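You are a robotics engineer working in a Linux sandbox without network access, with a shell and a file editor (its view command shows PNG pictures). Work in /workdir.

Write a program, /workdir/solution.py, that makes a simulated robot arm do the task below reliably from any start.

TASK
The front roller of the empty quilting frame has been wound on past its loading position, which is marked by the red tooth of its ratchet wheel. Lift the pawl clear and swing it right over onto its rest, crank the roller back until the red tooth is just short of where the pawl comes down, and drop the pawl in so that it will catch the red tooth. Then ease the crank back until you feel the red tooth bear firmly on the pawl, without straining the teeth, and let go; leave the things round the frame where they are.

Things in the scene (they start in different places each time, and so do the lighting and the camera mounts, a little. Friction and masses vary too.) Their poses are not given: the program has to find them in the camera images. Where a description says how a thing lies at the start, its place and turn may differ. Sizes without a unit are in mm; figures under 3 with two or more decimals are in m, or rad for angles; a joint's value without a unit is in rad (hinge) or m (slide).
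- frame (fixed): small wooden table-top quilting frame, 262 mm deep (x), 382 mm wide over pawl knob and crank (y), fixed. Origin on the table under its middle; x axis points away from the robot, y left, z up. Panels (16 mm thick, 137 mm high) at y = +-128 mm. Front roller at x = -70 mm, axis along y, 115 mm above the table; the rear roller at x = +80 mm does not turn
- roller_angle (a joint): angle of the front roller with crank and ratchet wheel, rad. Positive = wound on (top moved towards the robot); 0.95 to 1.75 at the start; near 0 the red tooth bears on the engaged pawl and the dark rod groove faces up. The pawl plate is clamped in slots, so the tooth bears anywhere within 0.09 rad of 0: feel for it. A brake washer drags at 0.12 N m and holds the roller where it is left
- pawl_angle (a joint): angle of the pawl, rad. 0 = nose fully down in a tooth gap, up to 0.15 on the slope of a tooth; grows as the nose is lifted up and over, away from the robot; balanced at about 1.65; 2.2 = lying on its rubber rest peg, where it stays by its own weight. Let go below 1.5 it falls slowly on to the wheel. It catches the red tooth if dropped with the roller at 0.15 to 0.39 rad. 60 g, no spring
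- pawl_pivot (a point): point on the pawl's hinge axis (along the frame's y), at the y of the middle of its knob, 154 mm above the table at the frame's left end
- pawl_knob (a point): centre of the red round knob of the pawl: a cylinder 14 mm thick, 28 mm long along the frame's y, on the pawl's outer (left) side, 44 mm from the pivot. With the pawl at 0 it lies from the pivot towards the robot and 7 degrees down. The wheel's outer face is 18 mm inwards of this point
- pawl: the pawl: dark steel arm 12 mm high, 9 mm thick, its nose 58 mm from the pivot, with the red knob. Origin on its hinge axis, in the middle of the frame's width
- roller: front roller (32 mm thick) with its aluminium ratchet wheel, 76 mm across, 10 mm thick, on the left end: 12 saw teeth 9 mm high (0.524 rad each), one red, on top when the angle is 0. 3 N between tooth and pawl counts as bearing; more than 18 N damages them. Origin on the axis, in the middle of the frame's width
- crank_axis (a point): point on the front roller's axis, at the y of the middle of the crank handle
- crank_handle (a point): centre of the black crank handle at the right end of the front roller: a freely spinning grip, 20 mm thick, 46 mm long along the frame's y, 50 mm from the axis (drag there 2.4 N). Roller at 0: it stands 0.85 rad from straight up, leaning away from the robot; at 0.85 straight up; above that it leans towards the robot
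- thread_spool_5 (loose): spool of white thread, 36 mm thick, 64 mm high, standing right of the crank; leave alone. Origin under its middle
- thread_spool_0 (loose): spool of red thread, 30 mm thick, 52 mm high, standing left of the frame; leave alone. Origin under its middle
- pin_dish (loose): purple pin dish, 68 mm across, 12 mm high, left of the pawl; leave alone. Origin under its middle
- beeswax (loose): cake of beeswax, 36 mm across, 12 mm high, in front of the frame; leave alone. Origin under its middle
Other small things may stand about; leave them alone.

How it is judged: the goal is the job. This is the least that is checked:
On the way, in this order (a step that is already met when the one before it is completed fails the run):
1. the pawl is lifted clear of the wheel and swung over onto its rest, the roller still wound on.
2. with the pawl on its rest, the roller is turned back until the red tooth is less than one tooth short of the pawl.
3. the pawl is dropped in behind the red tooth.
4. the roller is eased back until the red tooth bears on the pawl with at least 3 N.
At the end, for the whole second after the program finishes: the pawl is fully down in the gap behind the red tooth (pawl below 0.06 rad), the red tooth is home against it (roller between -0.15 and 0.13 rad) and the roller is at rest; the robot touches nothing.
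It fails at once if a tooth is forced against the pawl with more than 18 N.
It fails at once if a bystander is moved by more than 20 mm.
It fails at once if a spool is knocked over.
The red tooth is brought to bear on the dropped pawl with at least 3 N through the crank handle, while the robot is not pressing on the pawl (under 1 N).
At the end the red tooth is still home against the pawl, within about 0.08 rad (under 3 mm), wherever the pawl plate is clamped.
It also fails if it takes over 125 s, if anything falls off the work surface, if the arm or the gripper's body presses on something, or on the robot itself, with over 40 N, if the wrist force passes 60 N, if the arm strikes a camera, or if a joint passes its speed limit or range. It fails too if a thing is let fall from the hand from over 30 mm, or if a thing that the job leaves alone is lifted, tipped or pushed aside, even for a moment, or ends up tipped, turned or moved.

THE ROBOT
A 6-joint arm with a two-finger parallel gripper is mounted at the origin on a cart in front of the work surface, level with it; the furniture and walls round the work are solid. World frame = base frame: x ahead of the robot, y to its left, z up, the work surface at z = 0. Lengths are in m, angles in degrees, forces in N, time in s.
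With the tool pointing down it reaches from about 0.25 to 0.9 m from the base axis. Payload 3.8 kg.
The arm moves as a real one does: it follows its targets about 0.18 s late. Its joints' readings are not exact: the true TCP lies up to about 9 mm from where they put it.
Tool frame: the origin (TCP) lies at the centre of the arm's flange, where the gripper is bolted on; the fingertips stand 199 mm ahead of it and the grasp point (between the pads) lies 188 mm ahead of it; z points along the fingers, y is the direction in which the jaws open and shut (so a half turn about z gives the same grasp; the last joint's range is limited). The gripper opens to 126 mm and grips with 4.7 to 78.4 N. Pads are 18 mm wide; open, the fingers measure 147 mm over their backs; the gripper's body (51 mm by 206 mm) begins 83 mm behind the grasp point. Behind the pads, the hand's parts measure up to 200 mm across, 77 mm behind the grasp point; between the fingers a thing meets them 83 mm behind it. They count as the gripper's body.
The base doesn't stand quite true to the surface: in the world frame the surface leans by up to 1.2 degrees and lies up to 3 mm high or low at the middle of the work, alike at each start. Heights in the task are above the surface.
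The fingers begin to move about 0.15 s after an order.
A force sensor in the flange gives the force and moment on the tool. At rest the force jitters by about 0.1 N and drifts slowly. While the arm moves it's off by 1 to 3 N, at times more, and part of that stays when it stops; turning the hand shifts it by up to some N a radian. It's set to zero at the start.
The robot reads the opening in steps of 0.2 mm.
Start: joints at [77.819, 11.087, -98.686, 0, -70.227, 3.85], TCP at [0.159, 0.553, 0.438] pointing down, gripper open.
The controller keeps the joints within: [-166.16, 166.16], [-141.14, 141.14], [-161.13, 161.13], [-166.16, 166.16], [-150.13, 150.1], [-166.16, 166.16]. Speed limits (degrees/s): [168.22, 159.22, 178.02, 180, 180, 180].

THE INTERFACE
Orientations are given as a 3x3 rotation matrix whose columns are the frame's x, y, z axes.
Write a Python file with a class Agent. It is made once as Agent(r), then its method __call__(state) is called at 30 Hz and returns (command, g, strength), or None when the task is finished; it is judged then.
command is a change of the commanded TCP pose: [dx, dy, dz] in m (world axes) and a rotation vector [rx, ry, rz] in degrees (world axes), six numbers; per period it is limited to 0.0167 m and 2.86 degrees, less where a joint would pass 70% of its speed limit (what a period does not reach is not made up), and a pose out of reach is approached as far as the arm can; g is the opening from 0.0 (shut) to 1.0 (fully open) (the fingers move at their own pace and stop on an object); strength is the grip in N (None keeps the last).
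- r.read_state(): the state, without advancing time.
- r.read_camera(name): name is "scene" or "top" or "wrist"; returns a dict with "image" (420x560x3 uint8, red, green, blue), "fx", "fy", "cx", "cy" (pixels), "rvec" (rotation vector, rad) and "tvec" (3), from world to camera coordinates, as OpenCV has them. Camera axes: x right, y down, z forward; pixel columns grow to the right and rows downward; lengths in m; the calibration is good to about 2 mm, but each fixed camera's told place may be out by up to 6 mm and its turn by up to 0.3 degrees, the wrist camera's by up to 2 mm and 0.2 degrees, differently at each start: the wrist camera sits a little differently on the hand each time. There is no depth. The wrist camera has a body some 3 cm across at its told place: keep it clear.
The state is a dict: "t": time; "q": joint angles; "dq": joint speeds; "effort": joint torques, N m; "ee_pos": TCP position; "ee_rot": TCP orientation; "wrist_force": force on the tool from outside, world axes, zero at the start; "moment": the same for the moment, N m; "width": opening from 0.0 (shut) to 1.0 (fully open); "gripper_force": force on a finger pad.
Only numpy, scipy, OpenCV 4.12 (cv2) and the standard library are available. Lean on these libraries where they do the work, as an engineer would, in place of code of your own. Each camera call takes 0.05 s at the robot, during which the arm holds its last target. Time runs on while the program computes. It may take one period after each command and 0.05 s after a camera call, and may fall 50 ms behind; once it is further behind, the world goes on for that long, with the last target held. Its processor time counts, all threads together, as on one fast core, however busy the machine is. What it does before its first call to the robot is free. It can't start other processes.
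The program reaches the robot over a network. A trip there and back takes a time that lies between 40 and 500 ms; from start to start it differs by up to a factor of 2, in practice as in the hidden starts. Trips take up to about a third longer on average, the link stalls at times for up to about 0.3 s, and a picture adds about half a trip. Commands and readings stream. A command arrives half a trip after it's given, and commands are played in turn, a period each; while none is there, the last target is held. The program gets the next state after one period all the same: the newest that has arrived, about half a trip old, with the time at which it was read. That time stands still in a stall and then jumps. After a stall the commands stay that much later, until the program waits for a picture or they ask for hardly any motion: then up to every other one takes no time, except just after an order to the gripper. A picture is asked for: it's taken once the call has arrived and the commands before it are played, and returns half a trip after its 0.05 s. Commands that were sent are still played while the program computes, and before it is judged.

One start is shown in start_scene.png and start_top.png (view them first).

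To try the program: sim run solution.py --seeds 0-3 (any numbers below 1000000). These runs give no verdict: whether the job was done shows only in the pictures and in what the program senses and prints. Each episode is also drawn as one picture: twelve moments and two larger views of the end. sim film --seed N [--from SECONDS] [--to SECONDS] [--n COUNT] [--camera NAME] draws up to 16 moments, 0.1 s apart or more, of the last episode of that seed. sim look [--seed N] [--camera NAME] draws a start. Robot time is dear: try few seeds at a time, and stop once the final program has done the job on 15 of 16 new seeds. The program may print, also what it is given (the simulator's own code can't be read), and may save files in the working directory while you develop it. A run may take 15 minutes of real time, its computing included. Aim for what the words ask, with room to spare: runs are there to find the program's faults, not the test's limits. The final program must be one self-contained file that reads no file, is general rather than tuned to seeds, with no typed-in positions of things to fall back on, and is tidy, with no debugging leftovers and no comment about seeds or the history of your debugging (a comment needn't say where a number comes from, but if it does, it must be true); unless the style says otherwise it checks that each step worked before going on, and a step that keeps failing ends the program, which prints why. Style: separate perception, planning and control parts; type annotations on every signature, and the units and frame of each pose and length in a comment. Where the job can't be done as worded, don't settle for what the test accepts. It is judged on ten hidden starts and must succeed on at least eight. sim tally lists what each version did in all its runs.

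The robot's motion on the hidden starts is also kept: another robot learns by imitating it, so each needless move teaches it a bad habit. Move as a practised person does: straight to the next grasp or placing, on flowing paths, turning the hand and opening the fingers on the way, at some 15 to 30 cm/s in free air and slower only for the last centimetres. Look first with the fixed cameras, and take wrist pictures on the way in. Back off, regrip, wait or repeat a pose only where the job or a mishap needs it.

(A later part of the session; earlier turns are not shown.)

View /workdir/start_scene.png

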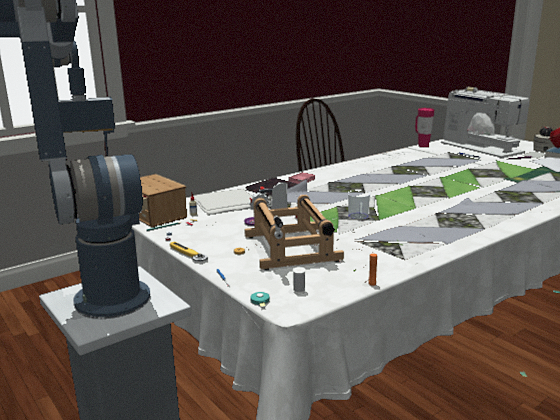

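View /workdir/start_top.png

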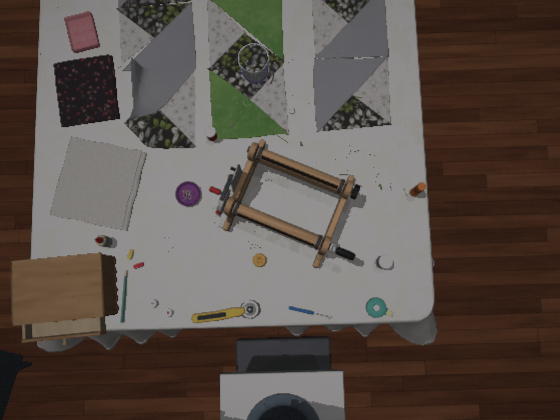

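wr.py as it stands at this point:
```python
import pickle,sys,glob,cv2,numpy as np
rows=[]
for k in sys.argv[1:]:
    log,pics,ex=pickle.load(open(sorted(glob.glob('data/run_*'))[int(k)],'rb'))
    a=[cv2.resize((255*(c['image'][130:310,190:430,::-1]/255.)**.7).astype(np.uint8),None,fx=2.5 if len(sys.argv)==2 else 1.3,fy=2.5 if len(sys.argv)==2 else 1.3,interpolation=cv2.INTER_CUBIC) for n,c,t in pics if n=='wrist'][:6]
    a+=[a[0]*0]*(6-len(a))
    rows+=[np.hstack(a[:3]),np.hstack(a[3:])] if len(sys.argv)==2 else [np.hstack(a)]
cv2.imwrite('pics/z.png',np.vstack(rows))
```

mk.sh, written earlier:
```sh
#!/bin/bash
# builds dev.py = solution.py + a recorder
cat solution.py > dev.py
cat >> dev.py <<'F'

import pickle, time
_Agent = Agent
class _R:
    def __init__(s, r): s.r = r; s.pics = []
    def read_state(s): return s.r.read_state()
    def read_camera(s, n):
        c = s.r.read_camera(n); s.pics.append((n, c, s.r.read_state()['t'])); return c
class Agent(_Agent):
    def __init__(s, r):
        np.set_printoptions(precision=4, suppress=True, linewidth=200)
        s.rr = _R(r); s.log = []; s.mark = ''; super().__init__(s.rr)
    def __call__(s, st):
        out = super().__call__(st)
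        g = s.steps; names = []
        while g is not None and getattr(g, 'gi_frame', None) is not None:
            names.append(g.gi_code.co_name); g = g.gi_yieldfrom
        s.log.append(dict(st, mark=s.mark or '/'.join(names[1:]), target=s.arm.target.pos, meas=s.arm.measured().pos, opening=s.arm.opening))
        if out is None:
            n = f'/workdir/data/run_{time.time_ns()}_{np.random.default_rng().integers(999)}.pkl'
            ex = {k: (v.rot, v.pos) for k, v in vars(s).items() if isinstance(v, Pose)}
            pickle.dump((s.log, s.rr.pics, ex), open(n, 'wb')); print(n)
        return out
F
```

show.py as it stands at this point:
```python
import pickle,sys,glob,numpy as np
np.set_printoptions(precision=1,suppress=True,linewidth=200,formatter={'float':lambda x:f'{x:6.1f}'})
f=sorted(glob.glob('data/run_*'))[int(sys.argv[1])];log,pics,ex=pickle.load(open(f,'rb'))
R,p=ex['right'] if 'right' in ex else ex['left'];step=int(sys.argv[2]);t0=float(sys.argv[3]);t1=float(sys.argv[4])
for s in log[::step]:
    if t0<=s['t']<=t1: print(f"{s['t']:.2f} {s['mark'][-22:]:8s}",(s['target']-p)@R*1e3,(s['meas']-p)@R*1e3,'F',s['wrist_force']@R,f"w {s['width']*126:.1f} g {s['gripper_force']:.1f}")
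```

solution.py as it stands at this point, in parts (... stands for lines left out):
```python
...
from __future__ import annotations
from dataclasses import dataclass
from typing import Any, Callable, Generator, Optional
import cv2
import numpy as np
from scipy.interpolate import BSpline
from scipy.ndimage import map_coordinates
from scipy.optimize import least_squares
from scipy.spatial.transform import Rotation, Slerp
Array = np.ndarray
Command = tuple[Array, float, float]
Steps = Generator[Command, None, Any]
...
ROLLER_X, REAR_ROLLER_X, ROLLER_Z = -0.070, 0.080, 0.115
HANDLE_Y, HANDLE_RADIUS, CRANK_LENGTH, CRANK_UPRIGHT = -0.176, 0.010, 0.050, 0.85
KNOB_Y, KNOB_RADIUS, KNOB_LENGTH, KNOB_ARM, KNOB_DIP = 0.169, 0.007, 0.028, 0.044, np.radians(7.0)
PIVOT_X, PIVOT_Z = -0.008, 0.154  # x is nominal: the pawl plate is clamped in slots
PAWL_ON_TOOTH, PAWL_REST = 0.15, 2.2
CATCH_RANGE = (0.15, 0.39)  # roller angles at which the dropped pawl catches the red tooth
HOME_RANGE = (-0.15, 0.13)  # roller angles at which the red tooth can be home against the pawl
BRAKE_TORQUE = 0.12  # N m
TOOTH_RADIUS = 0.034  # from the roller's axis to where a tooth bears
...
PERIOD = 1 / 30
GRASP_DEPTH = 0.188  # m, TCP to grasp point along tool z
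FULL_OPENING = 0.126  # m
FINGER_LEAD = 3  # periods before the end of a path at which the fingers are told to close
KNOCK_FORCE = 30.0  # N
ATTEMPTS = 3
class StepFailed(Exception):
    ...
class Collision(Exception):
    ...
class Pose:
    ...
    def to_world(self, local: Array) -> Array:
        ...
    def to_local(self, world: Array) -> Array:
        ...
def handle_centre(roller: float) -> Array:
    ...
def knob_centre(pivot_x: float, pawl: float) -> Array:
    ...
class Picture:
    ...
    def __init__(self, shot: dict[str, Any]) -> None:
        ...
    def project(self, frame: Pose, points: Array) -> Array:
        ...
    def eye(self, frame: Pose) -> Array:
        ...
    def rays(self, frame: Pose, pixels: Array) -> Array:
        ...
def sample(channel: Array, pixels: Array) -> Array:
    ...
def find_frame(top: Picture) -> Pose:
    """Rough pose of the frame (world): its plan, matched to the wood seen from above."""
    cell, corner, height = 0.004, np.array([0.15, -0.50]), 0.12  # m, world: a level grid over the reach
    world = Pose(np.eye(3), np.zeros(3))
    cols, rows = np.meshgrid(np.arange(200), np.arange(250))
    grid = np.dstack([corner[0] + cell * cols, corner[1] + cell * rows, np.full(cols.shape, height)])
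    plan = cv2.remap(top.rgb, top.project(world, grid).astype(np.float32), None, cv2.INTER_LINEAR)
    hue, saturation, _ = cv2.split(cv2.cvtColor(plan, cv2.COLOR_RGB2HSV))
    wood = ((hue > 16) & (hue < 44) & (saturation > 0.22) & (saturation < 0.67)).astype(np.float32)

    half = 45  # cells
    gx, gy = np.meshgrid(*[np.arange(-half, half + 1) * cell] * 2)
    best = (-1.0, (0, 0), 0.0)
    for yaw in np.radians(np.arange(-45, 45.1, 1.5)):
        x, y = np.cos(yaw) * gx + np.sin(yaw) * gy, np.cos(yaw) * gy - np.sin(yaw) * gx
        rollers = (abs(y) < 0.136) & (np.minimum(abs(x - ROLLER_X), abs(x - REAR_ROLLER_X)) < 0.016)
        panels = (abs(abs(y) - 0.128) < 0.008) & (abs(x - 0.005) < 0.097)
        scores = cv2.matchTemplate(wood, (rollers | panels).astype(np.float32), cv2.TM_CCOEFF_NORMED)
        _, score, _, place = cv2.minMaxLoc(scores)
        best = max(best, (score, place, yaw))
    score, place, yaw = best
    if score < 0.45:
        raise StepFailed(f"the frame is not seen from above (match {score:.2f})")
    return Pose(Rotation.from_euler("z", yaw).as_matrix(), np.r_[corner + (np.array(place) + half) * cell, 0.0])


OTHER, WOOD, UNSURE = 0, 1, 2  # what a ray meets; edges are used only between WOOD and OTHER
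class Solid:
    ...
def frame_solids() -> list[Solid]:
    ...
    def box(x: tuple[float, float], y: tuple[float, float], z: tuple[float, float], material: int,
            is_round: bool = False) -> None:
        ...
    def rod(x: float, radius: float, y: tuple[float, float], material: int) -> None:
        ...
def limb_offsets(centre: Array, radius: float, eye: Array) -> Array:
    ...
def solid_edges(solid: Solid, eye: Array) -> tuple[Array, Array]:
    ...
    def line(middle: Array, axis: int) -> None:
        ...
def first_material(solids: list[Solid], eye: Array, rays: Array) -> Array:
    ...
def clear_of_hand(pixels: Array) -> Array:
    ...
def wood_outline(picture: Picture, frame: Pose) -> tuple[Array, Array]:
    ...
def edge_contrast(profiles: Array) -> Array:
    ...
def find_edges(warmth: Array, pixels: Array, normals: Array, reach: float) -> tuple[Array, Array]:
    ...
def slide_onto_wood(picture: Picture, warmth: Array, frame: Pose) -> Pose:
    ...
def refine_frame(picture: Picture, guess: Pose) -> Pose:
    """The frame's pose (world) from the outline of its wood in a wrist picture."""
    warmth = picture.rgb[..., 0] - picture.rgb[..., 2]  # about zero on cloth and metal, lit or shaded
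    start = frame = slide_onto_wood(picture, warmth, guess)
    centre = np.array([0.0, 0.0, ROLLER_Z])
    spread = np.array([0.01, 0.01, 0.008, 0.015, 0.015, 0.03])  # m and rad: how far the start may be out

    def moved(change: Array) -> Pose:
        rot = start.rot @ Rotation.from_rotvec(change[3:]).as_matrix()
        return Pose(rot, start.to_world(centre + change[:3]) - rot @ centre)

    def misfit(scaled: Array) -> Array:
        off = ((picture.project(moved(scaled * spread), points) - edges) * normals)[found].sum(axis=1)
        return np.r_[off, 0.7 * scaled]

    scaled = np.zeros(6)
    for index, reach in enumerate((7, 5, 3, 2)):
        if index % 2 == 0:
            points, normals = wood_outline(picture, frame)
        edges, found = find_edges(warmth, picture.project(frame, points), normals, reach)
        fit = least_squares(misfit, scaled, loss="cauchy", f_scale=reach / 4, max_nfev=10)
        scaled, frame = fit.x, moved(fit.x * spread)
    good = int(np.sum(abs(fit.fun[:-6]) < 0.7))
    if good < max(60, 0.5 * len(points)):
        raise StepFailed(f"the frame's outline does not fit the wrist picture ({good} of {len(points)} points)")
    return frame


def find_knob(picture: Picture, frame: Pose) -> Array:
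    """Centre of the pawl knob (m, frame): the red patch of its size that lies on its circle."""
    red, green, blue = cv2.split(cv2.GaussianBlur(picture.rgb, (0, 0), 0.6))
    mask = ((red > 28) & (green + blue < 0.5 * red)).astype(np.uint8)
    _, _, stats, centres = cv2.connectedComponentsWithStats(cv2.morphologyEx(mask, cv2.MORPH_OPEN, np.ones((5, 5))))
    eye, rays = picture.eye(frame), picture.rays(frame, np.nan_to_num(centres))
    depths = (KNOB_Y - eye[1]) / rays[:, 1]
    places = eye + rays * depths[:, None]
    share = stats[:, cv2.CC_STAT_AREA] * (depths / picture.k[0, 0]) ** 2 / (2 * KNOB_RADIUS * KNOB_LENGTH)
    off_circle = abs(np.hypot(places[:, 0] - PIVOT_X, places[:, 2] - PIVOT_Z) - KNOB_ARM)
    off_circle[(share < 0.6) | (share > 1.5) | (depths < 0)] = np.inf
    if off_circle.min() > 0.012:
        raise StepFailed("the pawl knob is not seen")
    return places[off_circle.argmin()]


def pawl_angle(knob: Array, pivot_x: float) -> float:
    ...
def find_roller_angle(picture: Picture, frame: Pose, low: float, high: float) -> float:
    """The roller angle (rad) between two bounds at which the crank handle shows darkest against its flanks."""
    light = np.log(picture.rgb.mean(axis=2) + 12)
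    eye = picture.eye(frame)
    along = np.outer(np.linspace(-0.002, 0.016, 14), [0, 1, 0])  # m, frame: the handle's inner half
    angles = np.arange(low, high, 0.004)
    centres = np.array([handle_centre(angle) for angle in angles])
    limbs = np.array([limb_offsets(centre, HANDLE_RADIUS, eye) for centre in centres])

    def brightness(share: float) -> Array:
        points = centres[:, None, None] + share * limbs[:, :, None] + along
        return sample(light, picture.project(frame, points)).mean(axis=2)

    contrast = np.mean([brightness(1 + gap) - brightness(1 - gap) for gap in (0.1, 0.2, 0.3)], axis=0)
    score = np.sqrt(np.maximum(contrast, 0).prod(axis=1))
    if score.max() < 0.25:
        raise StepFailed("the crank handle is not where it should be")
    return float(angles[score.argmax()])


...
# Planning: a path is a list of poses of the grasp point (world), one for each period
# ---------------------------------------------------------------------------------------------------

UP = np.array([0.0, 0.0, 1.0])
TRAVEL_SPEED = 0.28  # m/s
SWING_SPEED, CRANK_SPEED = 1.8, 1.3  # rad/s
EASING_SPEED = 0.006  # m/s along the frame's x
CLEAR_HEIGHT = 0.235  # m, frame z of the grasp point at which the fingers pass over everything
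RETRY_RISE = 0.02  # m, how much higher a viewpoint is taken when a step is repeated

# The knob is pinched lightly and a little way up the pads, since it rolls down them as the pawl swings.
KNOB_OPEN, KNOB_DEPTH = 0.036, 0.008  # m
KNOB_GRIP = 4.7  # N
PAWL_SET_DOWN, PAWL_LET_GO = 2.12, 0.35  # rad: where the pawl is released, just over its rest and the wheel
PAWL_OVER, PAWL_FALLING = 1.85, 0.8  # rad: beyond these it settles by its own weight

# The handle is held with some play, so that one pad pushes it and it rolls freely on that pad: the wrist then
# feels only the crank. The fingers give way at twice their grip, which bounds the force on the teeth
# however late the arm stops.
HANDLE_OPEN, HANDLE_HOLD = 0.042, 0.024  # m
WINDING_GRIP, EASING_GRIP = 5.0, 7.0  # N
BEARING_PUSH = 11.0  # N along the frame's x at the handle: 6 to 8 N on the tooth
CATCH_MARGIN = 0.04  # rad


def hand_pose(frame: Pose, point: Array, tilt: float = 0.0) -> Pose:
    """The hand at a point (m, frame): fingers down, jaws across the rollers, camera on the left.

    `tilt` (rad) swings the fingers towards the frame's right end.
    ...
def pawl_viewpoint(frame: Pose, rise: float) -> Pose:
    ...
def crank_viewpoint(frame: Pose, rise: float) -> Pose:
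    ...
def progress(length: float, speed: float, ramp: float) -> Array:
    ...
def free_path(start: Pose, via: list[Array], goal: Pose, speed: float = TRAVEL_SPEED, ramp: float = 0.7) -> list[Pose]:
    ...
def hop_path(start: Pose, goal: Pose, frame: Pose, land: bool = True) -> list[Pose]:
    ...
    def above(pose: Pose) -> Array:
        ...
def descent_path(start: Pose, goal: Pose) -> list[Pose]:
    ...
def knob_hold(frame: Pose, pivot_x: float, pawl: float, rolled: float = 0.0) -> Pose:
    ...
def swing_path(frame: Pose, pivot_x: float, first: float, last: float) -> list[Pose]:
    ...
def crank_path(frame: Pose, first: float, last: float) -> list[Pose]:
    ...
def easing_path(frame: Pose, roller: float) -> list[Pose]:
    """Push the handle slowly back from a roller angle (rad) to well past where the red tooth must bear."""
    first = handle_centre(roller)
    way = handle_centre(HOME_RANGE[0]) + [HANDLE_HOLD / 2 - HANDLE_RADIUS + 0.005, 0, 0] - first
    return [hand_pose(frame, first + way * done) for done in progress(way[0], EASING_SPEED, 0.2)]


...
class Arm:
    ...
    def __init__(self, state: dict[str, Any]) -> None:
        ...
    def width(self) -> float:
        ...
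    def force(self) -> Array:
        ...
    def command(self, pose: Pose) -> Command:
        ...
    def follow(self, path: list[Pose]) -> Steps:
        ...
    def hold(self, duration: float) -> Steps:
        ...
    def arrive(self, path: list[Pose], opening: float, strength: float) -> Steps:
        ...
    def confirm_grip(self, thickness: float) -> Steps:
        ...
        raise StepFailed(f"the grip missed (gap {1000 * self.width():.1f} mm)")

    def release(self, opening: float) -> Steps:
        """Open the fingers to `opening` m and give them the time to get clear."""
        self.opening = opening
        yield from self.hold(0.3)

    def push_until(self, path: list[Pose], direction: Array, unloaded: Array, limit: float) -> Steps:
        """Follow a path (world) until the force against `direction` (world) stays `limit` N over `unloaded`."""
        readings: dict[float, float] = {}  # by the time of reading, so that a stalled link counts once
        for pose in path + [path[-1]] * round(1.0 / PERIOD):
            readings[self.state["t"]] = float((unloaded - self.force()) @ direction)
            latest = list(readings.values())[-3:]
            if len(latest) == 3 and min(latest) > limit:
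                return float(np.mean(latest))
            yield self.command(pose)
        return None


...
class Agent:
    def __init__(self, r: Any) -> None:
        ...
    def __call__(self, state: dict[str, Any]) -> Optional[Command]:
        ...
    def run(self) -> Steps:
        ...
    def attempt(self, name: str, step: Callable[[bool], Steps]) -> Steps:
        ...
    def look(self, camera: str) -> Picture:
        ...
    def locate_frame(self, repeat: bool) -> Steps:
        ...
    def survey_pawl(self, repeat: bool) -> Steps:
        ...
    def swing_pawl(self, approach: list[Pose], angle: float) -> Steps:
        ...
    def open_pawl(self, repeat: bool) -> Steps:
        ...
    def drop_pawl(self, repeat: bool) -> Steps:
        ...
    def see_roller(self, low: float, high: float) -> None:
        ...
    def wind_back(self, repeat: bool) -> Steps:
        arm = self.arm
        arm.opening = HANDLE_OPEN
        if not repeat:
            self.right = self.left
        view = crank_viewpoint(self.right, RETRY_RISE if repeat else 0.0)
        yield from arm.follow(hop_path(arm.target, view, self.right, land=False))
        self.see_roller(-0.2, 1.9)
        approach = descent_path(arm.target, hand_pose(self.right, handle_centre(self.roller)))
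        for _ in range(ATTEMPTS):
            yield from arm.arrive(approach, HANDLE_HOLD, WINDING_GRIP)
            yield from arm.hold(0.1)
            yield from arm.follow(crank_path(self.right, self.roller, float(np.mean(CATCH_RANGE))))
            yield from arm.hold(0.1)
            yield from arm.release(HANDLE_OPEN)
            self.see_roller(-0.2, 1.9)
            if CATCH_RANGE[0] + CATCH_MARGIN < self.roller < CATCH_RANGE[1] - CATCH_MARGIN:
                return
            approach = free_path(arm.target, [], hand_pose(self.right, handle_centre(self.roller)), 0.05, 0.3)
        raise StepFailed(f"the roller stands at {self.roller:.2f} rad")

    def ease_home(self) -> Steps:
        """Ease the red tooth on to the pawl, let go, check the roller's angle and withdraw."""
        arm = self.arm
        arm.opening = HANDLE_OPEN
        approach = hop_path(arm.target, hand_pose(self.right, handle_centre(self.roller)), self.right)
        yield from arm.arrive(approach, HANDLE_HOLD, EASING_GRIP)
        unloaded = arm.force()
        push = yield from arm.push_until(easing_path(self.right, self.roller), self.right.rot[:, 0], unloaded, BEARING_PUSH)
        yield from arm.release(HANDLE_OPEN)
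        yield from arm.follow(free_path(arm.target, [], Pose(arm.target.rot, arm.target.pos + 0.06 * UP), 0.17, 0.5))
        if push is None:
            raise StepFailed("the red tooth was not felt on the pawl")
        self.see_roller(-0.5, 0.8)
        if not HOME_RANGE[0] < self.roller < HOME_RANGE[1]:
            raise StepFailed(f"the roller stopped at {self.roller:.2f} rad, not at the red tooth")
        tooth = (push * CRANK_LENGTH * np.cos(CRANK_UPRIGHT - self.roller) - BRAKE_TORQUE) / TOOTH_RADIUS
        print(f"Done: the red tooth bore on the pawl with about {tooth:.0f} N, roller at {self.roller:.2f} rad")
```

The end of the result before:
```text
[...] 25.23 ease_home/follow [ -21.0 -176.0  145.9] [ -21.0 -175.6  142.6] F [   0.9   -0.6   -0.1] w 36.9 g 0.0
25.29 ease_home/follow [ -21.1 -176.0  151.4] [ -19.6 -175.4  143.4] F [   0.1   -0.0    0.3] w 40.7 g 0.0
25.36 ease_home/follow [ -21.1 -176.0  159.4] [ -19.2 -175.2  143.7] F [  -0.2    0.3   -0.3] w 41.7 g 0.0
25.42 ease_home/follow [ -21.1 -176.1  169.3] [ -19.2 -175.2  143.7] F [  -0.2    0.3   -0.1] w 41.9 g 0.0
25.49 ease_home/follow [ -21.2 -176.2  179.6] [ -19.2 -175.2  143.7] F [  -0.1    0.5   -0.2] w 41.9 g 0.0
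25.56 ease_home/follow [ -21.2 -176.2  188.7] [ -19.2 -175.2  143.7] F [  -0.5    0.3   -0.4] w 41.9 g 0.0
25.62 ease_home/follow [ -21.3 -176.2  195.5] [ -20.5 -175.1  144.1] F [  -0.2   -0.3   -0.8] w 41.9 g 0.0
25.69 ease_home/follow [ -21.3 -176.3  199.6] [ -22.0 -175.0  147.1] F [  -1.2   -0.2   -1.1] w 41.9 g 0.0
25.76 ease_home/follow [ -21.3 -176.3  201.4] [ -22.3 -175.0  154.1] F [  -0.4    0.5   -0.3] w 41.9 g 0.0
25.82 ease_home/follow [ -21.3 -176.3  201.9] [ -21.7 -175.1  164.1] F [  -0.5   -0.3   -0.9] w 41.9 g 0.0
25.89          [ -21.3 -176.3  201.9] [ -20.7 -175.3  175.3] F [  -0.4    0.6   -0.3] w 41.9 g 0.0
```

```bash
cd /workdir; cat > ed.py <<'E'
s=open('solution.py').read()
def rep(a,b):
    global s
    assert a in s,a
    s=s.replace(a,b)
a=s.index('    def push_until(');b=s.index('\n\n# ----',a)
s=s[:a]+'''    def push_until(self, path: list[Pose], limit: float) -> Steps:
        """Follow a path (world) until the pushing pad feels `limit` N; returns that push, or None without it."""
        pushes: dict[float, float] = {}  # by the time of reading, so that a stalled link counts once
        for pose in path + [path[-1]] * round(1.0 / PERIOD):
            pushes[self.state["t"]] = 2 * self.state["gripper_force"]  # the reading is the mean of both pads
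            latest = list(pushes.values())[-3:]
            if len(latest) == 3 and min(latest) > limit:
                return latest[-1]
            yield from self.follow([pose])
        return None
'''+s[b:]
rep('''        unloaded = arm.force()
        push = yield from arm.push_until(easing_path(self.right, self.roller), self.right.rot[:, 0], unloaded, BEARING_PUSH)
''','''        push = yield from arm.push_until(easing_path(self.right, self.roller), BEARING_PUSH)
''')
rep("CLEAR_HEIGHT = 0.235","CLEAR_HEIGHT = 0.245")
rep("5.0, 7.0  # N","5.0, 6.5  # N")
rep("CATCH_MARGIN = 0.04  # rad","WIND_TO, CATCH_MARGIN = 0.24, 0.04  # rad: the arm stops a little short, in the middle of the catch range")
rep("float(np.mean(CATCH_RANGE))","WIND_TO")
rep("HANDLE_RADIUS + 0.005, 0, 0]","HANDLE_RADIUS + 0.008, 0, 0]")
open('solution.py','w').write(s)
E
python3 ed.py; ./mk.sh; sim run dev.py --seeds 1-4; python3 wr.py -4 -3 -2 -1
```

View /workdir/pics/z.png

```text
seed 1: ran (27.02 s, 0.22 s of it while the program computed)
  peaks (forces smoothed over 0.04 s; joint_speed as a share of its limit): {'wrist_N': 13.11, 'joint_speed': 0.2}
  printed:
    left [ 0.5683  0.0321 -0.0051] [0.57  0.048 0.   ] [ -1.3044   0.1263 -10.8671] [-0.0541  0.169   0.1536] 0.11356264399823038 -0.010089427299697667
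    pawl 2.0483076244852434
    right [ 0.5654  0.0373 -0.0084] [ -0.4489   0.5525 -10.7498] 1.2120000000000013
    right [ 0.564   0.0378 -0.0059] [ -0.2083   1.2912 -10.7802] 0.32400000000000045
    pawl 0.24010593747806244
    right [ 0.5658  0.0373 -0.0055] [ -0.3127   0.3156 -10.7651] 4.440892098500626e-16
    Done: the red tooth bore on the pawl with about 8 N, roller at 0.00 rad
    /workdir/data/run_1799220643619038051_347.pkl
seed 2: ran (26.88 s, 0.2 s of it while the program computed)
  peaks (forces smoothed over 0.04 s; joint_speed as a share of its limit): {'wrist_N': 14.03, 'joint_speed': 0.19}
  printed:
    left [ 0.5769 -0.0471 -0.0049] [ 0.586 -0.036  0.   ] [ -1.2654   0.0047 -10.9208] [-0.0529  0.169   0.1557] 0.15 -0.008870717815283279
    pawl 2.1825751775903304
    right [ 0.5761 -0.0411 -0.0074] [ -0.2905  -0.2153 -10.8242] 1.4360000000000015
    right [ 0.575  -0.0409 -0.006 ] [ -0.2516   0.2814 -10.8462] 0.2800000000000004
    pawl 0.21909618469162928
    right [ 0.5754 -0.041  -0.0051] [ -0.2644   0.0372 -10.8623] -0.05999999999999961
    Done: the red tooth bore on the pawl with about 7 N, roller at -0.06 rad
    /workdir/data/run_1799220646396209039_722.pkl
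seed 3: ran (26.63 s, 0.33 s of it while the program computed)
  peaks (forces smoothed over 0.04 s; joint_speed as a share of its limit): {'wrist_N': 15.51, 'joint_speed': 0.21}
  printed:
    left [ 0.5486 -0.0318 -0.0056] [ 0.554 -0.032  0.   ] [-1.1194  0.3863 13.712 ] [-0.0544  0.169   0.1549] 0.14121529573867295 -0.010421581519816259
    pawl 2.1848703422266404
    right [ 0.5472 -0.0255 -0.0065] [-0.2575  0.3784 13.8681] 1.0360000000000011
    right [ 0.545  -0.0264 -0.0038] [-0.327   1.4594 13.813 ] 0.30400000000000044
    pawl 0.0938201762088776
    right [ 0.5454 -0.0264 -0.0032] [-0.3313  1.3479 13.7848] 0.024000000000000465
    Done: the red tooth bore on the pawl with about 9 N, roller at 0.02 rad
    /workdir/data/run_1799220644461097535_798.pkl
seed 4: ran (28.13 s, 0.19 s of it while the program computed)
  peaks (forces smoothed over 0.04 s; joint_speed as a share of its limit): {'wrist_N': 14.54, 'joint_speed': 0.21}
  printed:
    left [ 0.5937  0.0059 -0.0079] [0.59  0.016 0.   ] [-1.1029  0.5737 11.3133] [-0.0551  0.169   0.1555] 0.15 -0.011118322650218268
    pawl 2.1808719856622854
    right [ 0.5924  0.0115 -0.0093] [-0.6608  0.1641 11.5582] 1.4440000000000015
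    right [ 0.5916  0.0111 -0.0081] [-0.5586  0.5193 11.5629] 0.2920000000000004
    pawl 0.12909615759883517
    right [ 0.592   0.0112 -0.0072] [-0.4546  0.3371 11.5388] 0.012000000000000455
    Done: the red tooth bore on the pawl with about 9 N, roller at 0.01 rad
    /workdir/data/run_1799220645970320694_576.pkl
seed 1 drawn, picture: /workdir/pics/film_9_1.png
seed 2 drawn, picture: /workdir/pics/film_9_2.png
seed 3 drawn, picture: /workdir/pics/film_9_3.png
seed 4 drawn, picture: /workdir/pics/film_9_4.png
4 run
```

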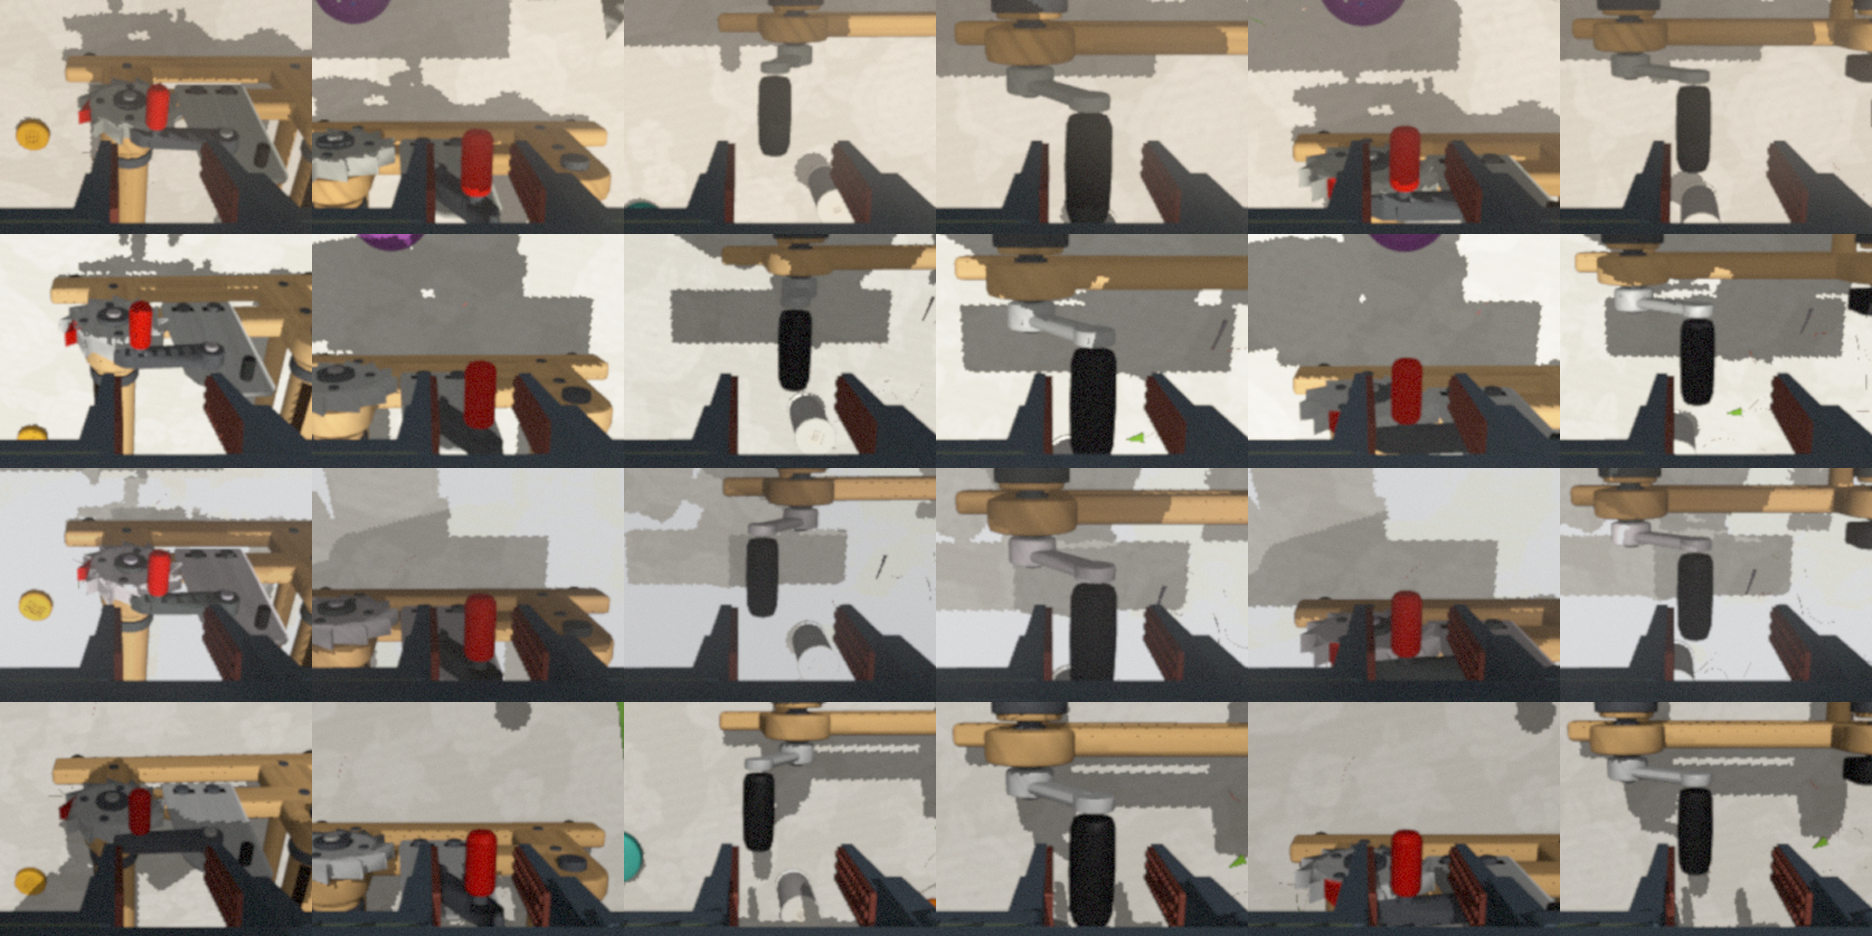

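```bash
cd /workdir; cat > marg.py <<'E'
import pickle,sys,glob,numpy as np,cv2,re
src=open('solution.py').read()
src=src.replace("    if score < 0.45","    INFO.append(f'top {score:.2f}')\n    if score < 0.45").replace("    if good < max","    INFO.append(f'fit {good}/{len(points)}')\n    if good < max")
src=src.replace("    if off_circle.min() >","    i=off_circle.argmin();c=centres[i].astype(int);INFO.append(f'knob {share[i]:.2f} {off_circle[i]*1e3:.1f} {picture.rgb[c[1]-2:c[1]+3,c[0]-2:c[0]+3].mean((0,1)).astype(int)}')\n    if off_circle.min() >").replace("    if score.max() <","    INFO.append(f'hdl {score.max():.2f} {angles[score.argmax()]:.3f}')\n    if score.max() <")
import types;S=types.ModuleType('S');sys.modules['S']=S;S.INFO=[];exec(src,S.__dict__)
np.set_printoptions(precision=1,suppress=True,linewidth=220)
if __name__=='__main__':
  for f in sorted(glob.glob('data/run_*'))[int(sys.argv[1]):]:
    log,pics,ex=pickle.load(open(f,'rb'));P=[S.Picture(c) for n,c,t in pics];S.INFO.clear()
    try:
        r=S.find_frame(P[0]);l=S.refine_frame(P[1],r)
        for i in(1,2,5):S.find_knob(P[i],l)
        r=l
        for i in(3,4,6): r=S.refine_frame(P[i],r);S.find_roller_angle(P[i],r,-.2,1.9)
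    except Exception as e: print('EXC',e)
    print(f[-7:],' | '.join(S.INFO))
    R,p=ex['right'];ph={}
    for s in log:
        m=s['mark'].split('/');k=(m[1] if m[0]=='attempt' and len(m)>1 else m[0]);ph.setdefault(k,[]).append(np.r_[s['wrist_force']@R,s['width']*126,s['gripper_force']])
    print('    ',' '.join(f'{k} {np.min(v,0)[:3]}{np.max(v,0)[:3]}' for k,v in ph.items() if k in('open_pawl','wind_back','drop_pawl','ease_home')),'trip',round(pics[0][2],2))
E
python3 marg.py -5; python3 show.py -2 3 4.6 7.3;python3 show.py -2 3 16 18.6
```

```bash
cd /workdir; for s in $(seq 100 123); do sim look --seed $s --camera top; done | awk '{print $2}' > tops.txt; python3 - <<'E'
import sys;sys.argv=['x','0']
import marg,pickle,cv2,numpy as np,glob
S=marg.S
c=pickle.load(open(glob.glob('data/s0*')[0],'rb'))['top'];out=[]
for f in open('tops.txt').read().split():
    im=cv2.imread(f);p=S.Picture(dict(c,image=im[...,::-1]))
    try:
        fr=S.find_frame(p)
        for q in p.project(fr,np.array([[x,y,.115] for x in(-.07,.08) for y in(-.128,.128)])): cv2.circle(im,tuple(q.round().astype(int)),3,(0,255,0),-1)
        print(S.INFO[-1],fr.pos*1e3,round(np.degrees(np.arctan2(fr.rot[1,0],fr.rot[0,0]))))
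    except Exception as e:print(e)
    out.append(im[110:310,150:450])
cv2.imwrite('pics/z.png',np.vstack([np.hstack(out[i:i+6]) for i in range(0,24,6)]))
E
```

View /workdir/pics/z.png

```text
877.pkl top 0.78 | fit 115/119 | knob 0.76 0.6 [71  4  4] | knob 0.90 0.7 [60  5  4] | knob 0.88 0.3 [58  3  3] | fit 190/197 | hdl 1.42 1.616 | fit 158/176 | hdl 1.51 0.316 | fit 159/169 | hdl 1.44 -0.096
     open_pawl [-11.8  -5.3  -7.7][4.9 5.4 7.5] wind_back [-5.4 -2.8 -1.9][1.7 3.7 2.4] drop_pawl [-10.5  -3.6  -8.2][5.9 3.9 7.9] ease_home [-14.8  -5.1  -2.3][1.1 3.3 2.2] trip 0.27
347.pkl top 0.76 | fit 114/119 | knob 0.68 2.1 [171  27  21] | knob 0.67 5.7 [97 15 11] | knob 0.72 3.6 [95 16 14] | fit 176/197 | hdl 1.22 1.212 | fit 154/176 | hdl 1.48 0.324 | fit 158/172 | hdl 1.27 0.000
     open_pawl [-2.2 -3.7 -9.1][9.3 4.3 7. ] wind_back [-4.1 -2.9 -1.4][2.  3.  2.5] drop_pawl [-2.5 -3.6 -9.1][5.5 4.4 8.6] ease_home [-13.   -3.1  -2.1][4.5 3.  2.6] trip 0.27
798.pkl top 0.77 | fit 108/115 | knob 0.84 2.4 [198  12   5] | knob 0.91 2.2 [77  5  5] | knob 0.90 2.1 [86  8  5] | fit 172/191 | hdl 1.56 1.036 | fit 149/176 | hdl 1.99 0.304 | fit 171/187 | hdl 1.55 0.024
     open_pawl [-3.2 -5.1 -8.7][8.6 1.6 4. ] wind_back [-6.  -2.6 -1.6][0.8 3.4 1.2] drop_pawl [-3.3 -2.4 -8.5][5.4 2.1 8.9] ease_home [-13.9  -8.3  -2.5][1.2 3.2 1.6] trip 0.26
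576.pkl top 0.72 | fit 95/120 | knob 0.73 3.1 [200  23  18] | knob 0.86 2.2 [98 14 10] | knob 0.83 2.9 [100  12   9] | fit 166/233 | hdl 1.03 1.444 | fit 154/176 | hdl 1.63 0.292 | fit 153/186 | hdl 1.21 0.012
     open_pawl [-4.4 -3.3 -7.1][8.4 1.5 7.5] wind_back [-5.1 -4.  -1.8][2.8 1.  2.1] drop_pawl [-2.4 -6.8 -7.6][6.6 0.5 8.1] ease_home [-12.5  -7.7  -2.2][2.7 1.7 2.7] trip 0.38
722.pkl top 0.78 | fit 112/116 | knob 0.78 0.9 [59  4  3] | knob 0.90 0.9 [119   3   2] | knob 0.87 1.2 [117   4   2] | fit 177/198 | hdl 1.56 1.436 | fit 159/177 | hdl 1.84 0.280 | fit 153/170 | hdl 1.65 -0.060
     open_pawl [-11.4  -5.1  -6.9][2.7 4.9 7.5] wind_back [-5.  -2.7 -2.1][1.6 3.5 2.2] drop_pawl [-9.1 -3.6 -7.8][6.1 2.1 7.8] ease_home [-13.4  -5.4  -2.7][1.5 3.6 2.7] trip 0.23
4.65 wing_pawl/confirm_grip [ -53.0  165.2  144.9] [ -52.4  174.1  198.5] F [   2.2   -0.8    0.4] w 36.1 g 0.0
4.75 wing_pawl/confirm_grip [ -53.0  165.2  144.9] [ -51.6  170.3  186.3] F [   1.7   -2.0    1.4] w 36.1 g 0.0
4.86 wing_pawl/confirm_grip [ -53.0  165.2  144.9] [ -51.3  167.3  171.7] F [   2.1   -0.6    1.5] w 36.1 g 0.0
4.96 wing_pawl/confirm_grip [ -53.0  165.2  144.9] [ -51.3  165.6  160.8] F [   0.6   -1.2    0.0] w 36.1 g 0.0
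5.06 wing_pawl/confirm_grip [ -53.0  165.2  144.9] [ -51.7  165.1  153.5] F [   1.1   -0.6   -0.6] w 36.1 g 0.0
5.16 wing_pawl/confirm_grip [ -53.0  165.2  144.9] [ -52.1  165.7  149.4] F [   1.3   -0.8   -0.3] w 33.3 g 0.0
5.27 pawl/swing_pawl/follow [ -53.0  165.2  144.9] [ -52.4  166.3  147.6] F [  -0.0   -0.8    2.0] w 13.6 g 7.1
5.33 pawl/swing_pawl/follow [ -53.0  165.2  145.5] [ -52.5  166.3  147.3] F [   0.2   -2.3    5.9] w 13.8 g 4.7
5.46 pawl/swing_pawl/follow [ -52.8  165.2  148.4] [ -52.5  166.3  147.2] F [   0.2   -1.8    7.1] w 13.8 g 4.7
5.56 pawl/swing_pawl/follow [ -52.0  165.3  154.6] [ -52.5  166.3  147.2] F [   0.1   -1.6    7.0] w 13.8 g 4.7
5.66 pawl/swing_pawl/follow [ -49.7  165.4  162.7] [ -52.5  166.3  147.2] F [   0.1   -1.4    6.9] w 13.8 g 4.7
5.75 pawl/swing_pawl/follow [ -46.1  165.5  170.9] [ -52.5  166.3  147.2] F [   0.1   -1.7    7.0] w 13.8 g 4.7
5.86 pawl/swing_pawl/follow [ -41.2  165.5  178.4] [ -52.5  166.3  147.2] F [  -0.0   -1.8    7.0] w 13.8 g 4.7
5.96 pawl/swing_pawl/follow [ -35.4  165.6  184.9] [ -52.5  166.3  147.2] F [   0.1   -1.5    7.3] w 13.8 g 4.7
6.06 pawl/swing_pawl/follow [ -28.7  165.6  190.3] [ -52.7  166.3  147.3] F [   4.9   -1.3    3.8] w 13.8 g 4.7
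6.16 pawl/swing_pawl/follow [ -21.4  165.6  194.4] [ -52.7  166.2  150.4] F [   7.1   -1.0   -3.1] w 13.8 g 4.7
6.25 pawl/swing_pawl/follow [ -13.6  165.6  197.2] [ -51.4  166.3  157.2] F [   3.8   -0.1   -3.3] w 13.8 g 4.7
6.35 pawl/swing_pawl/follow [  -5.8  165.6  198.6] [ -48.0  166.4  166.7] F [  -1.6    0.8   -1.7] w 13.8 g 4.7
6.46 pawl/swing_pawl/follow [   1.5  165.6  198.6] [ -41.9  166.5  177.4] F [  -4.4    0.9    0.8] w 13.8 g 4.7
6.56 pawl/swing_pawl/follow [   6.6  165.5  197.8] [ -33.9  166.6  187.1] F [   3.0   -3.3   -4.6] w 13.8 g 4.7
6.66 pawl/swing_pawl/follow [   8.9  165.5  197.3] [ -25.6  166.7  195.2] F [   2.8   -1.9   -6.6] w 13.8 g 4.7
6.76 pawl/swing_pawl/follow [   9.4  165.5  197.1] [ -19.0  166.6  198.5] F [   0.5    1.1   -3.2] w 13.8 g 4.7
6.85 wl/release/hold/follow [   9.4  165.5  197.1] [ -12.6  166.6  199.8] F [  -1.2   -0.7    1.3] w 13.8 g 4.7
6.96 wl/release/hold/follow [   9.4  165.5  197.1] [  -4.2  166.6  200.1] F [  -0.0   -1.1    1.5] w 13.8 g 4.7
7.06 wl/release/hold/follow [   9.4  165.5  197.1] [   2.3  166.6  199.5] F [  -0.1   -0.8    1.4] w 13.8 g 4.7
16.03 ing_pawl/arrive/follow [  12.5  165.4  186.6] [   3.4   92.0  249.3] F [  -0.0   -2.0   -0.5] w 36.1 g 0.0
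16.12 ing_pawl/arrive/follow [  12.5  165.4  182.6] [   7.1  116.8  249.2] F [   1.2   -1.4   -0.7] w 36.1 g 0.0
16.23 ing_pawl/arrive/follow [  12.5  165.3  181.8] [   9.8  141.5  245.3] F [  -0.1    0.4    1.7] w 36.1 g 0.0
16.32 wing_pawl/confirm_grip [  12.5  165.3  181.8] [  15.2  157.9  233.0] F [   1.6    0.0    0.8] w 36.1 g 0.0
16.43 wing_pawl/confirm_grip [  12.5  165.3  181.8] [  15.4  164.5  211.6] F [   1.3   -0.0    0.1] w 36.1 g 0.0
16.52 wing_pawl/confirm_grip [  12.5  165.3  181.8] [  12.4  165.3  195.6] F [   1.2   -1.6   -1.0] w 36.1 g 0.0
16.63 wing_pawl/confirm_grip [  12.5  165.3  181.8] [  11.6  165.0  186.4] F [   1.5   -1.6   -0.5] w 36.1 g 0.0
16.73 wing_pawl/confirm_grip [  12.5  165.3  181.8] [  12.6  164.9  184.6] F [   1.0   -0.9    0.1] w 32.3 g 0.0
16.82 wing_pawl/confirm_grip [  12.5  165.3  181.8] [  13.3  165.1  184.4] F [   0.9   -1.4    0.4] w 15.3 g 0.0
16.93 pawl/swing_pawl/follow [  12.3  165.3  181.9] [  12.9  165.2  184.2] F [  -0.7   -4.4    4.8] w 13.8 g 4.7
17.02 pawl/swing_pawl/follow [  10.8  165.4  183.0] [  12.9  165.2  184.2] F [  -1.1   -6.3    4.2] w 13.8 g 4.7
17.13 pawl/swing_pawl/follow [   6.8  165.4  185.5] [  12.9  165.2  184.2] F [  -0.9   -6.8    4.2] w 13.8 g 4.7
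17.24 pawl/swing_pawl/follow [   0.2  165.5  188.5] [  12.9  165.2  184.2] F [  -0.7   -6.6    4.3] w 13.8 g 4.7
17.31 pawl/swing_pawl/follow [  -7.5  165.5  190.7] [  12.9  165.2  184.2] F [  -1.0   -6.7    4.1] w 13.8 g 4.7
17.43 pawl/swing_pawl/follow [ -15.4  165.6  191.5] [  12.9  165.2  184.1] F [  -0.4   -5.9    5.4] w 13.8 g 4.7
17.53 pawl/swing_pawl/follow [ -23.0  165.6  191.0] [  12.7  165.5  183.5] F [   4.6   -2.2    8.1] w 13.8 g 4.7
17.63 pawl/swing_pawl/follow [ -30.2  165.6  189.0] [  10.5  166.0  182.6] F [   6.1   -1.6    7.1] w 13.8 g 4.7
17.73 pawl/swing_pawl/follow [ -36.7  165.6  184.6] [   5.9  166.1  183.8] F [   4.9   -2.4    3.3] w 13.6 g 4.7
17.83 pawl/swing_pawl/follow [ -42.4  165.5  179.1] [  -2.2  166.1  186.2] F [   2.7   -1.0    1.4] w 13.8 g 4.7
17.93 pawl/swing_pawl/follow [ -46.9  165.5  172.8] [ -11.1  166.1  188.5] F [   2.3    0.1   -7.2] w 13.8 g 4.7
18.01 pawl/swing_pawl/follow [ -49.9  165.4  166.6] [ -18.0  165.9  189.5] F [   3.6   -1.8   -7.0] w 13.8 g 4.7
18.13 pawl/swing_pawl/follow [ -51.3  165.4  162.5] [ -28.4  165.6  189.6] F [   4.4   -1.9   -6.5] w 13.8 g 4.7
18.23 pawl/swing_pawl/follow [ -51.8  165.4  160.8] [ -34.0  165.6  187.2] F [   5.1   -3.5   -3.5] w 13.8 g 4.7
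18.31 pawl/swing_pawl/follow [ -51.8  165.4  160.6] [ -38.4  165.7  184.1] F [   2.0   -2.5    0.4] w 13.8 g 4.7
18.43 wl/release/hold/follow [ -51.8  165.4  160.6] [ -44.5  165.9  177.0] F [   1.7   -0.9    1.5] w 13.8 g 4.7
18.53 wl/release/hold/follow [ -51.8  165.4  160.6] [ -48.2  165.9  170.8] F [   2.7   -1.4    0.9] w 13.8 g 4.7
```

```text
top 0.68 [570. -36.   0.] -15
top 0.71 [562.   8.   0.] 2
top 0.69 [562.  12.   0.] -2
top 0.58 [506. -60.   0.] -2
top 0.76 [574.  56.   0.] -6
top 0.76 [606. -20.   0.] -2
top 0.77 [562. -12.   0.] 4
top 0.75 [566. -72.   0.] -18
top 0.76 [610. -24.   0.] 4
top 0.77 [562. -68.   0.] -36
top 0.72 [618.  48.   0.] 14
top 0.75 [598.  52.   0.] 9
top 0.73 [582. -20.   0.] -34
top 0.69 [538. -40.   0.] -21
top 0.59 [622. -56.   0.] -16
top 0.74 [546.   0.   0.] 14
top 0.75 [530.  24.   0.] -9
top 0.75 [550. -68.   0.] -2
top 0.73 [570.  40.   0.] -9
top 0.73 [666. -32.   0.] -15
top 0.73 [670. -48.   0.] -16
top 0.63 [614.  56.   0.] 12
top 0.67 [614. -36.   0.] -15
top 0.74 [ 658. -104.    0.] -24
```

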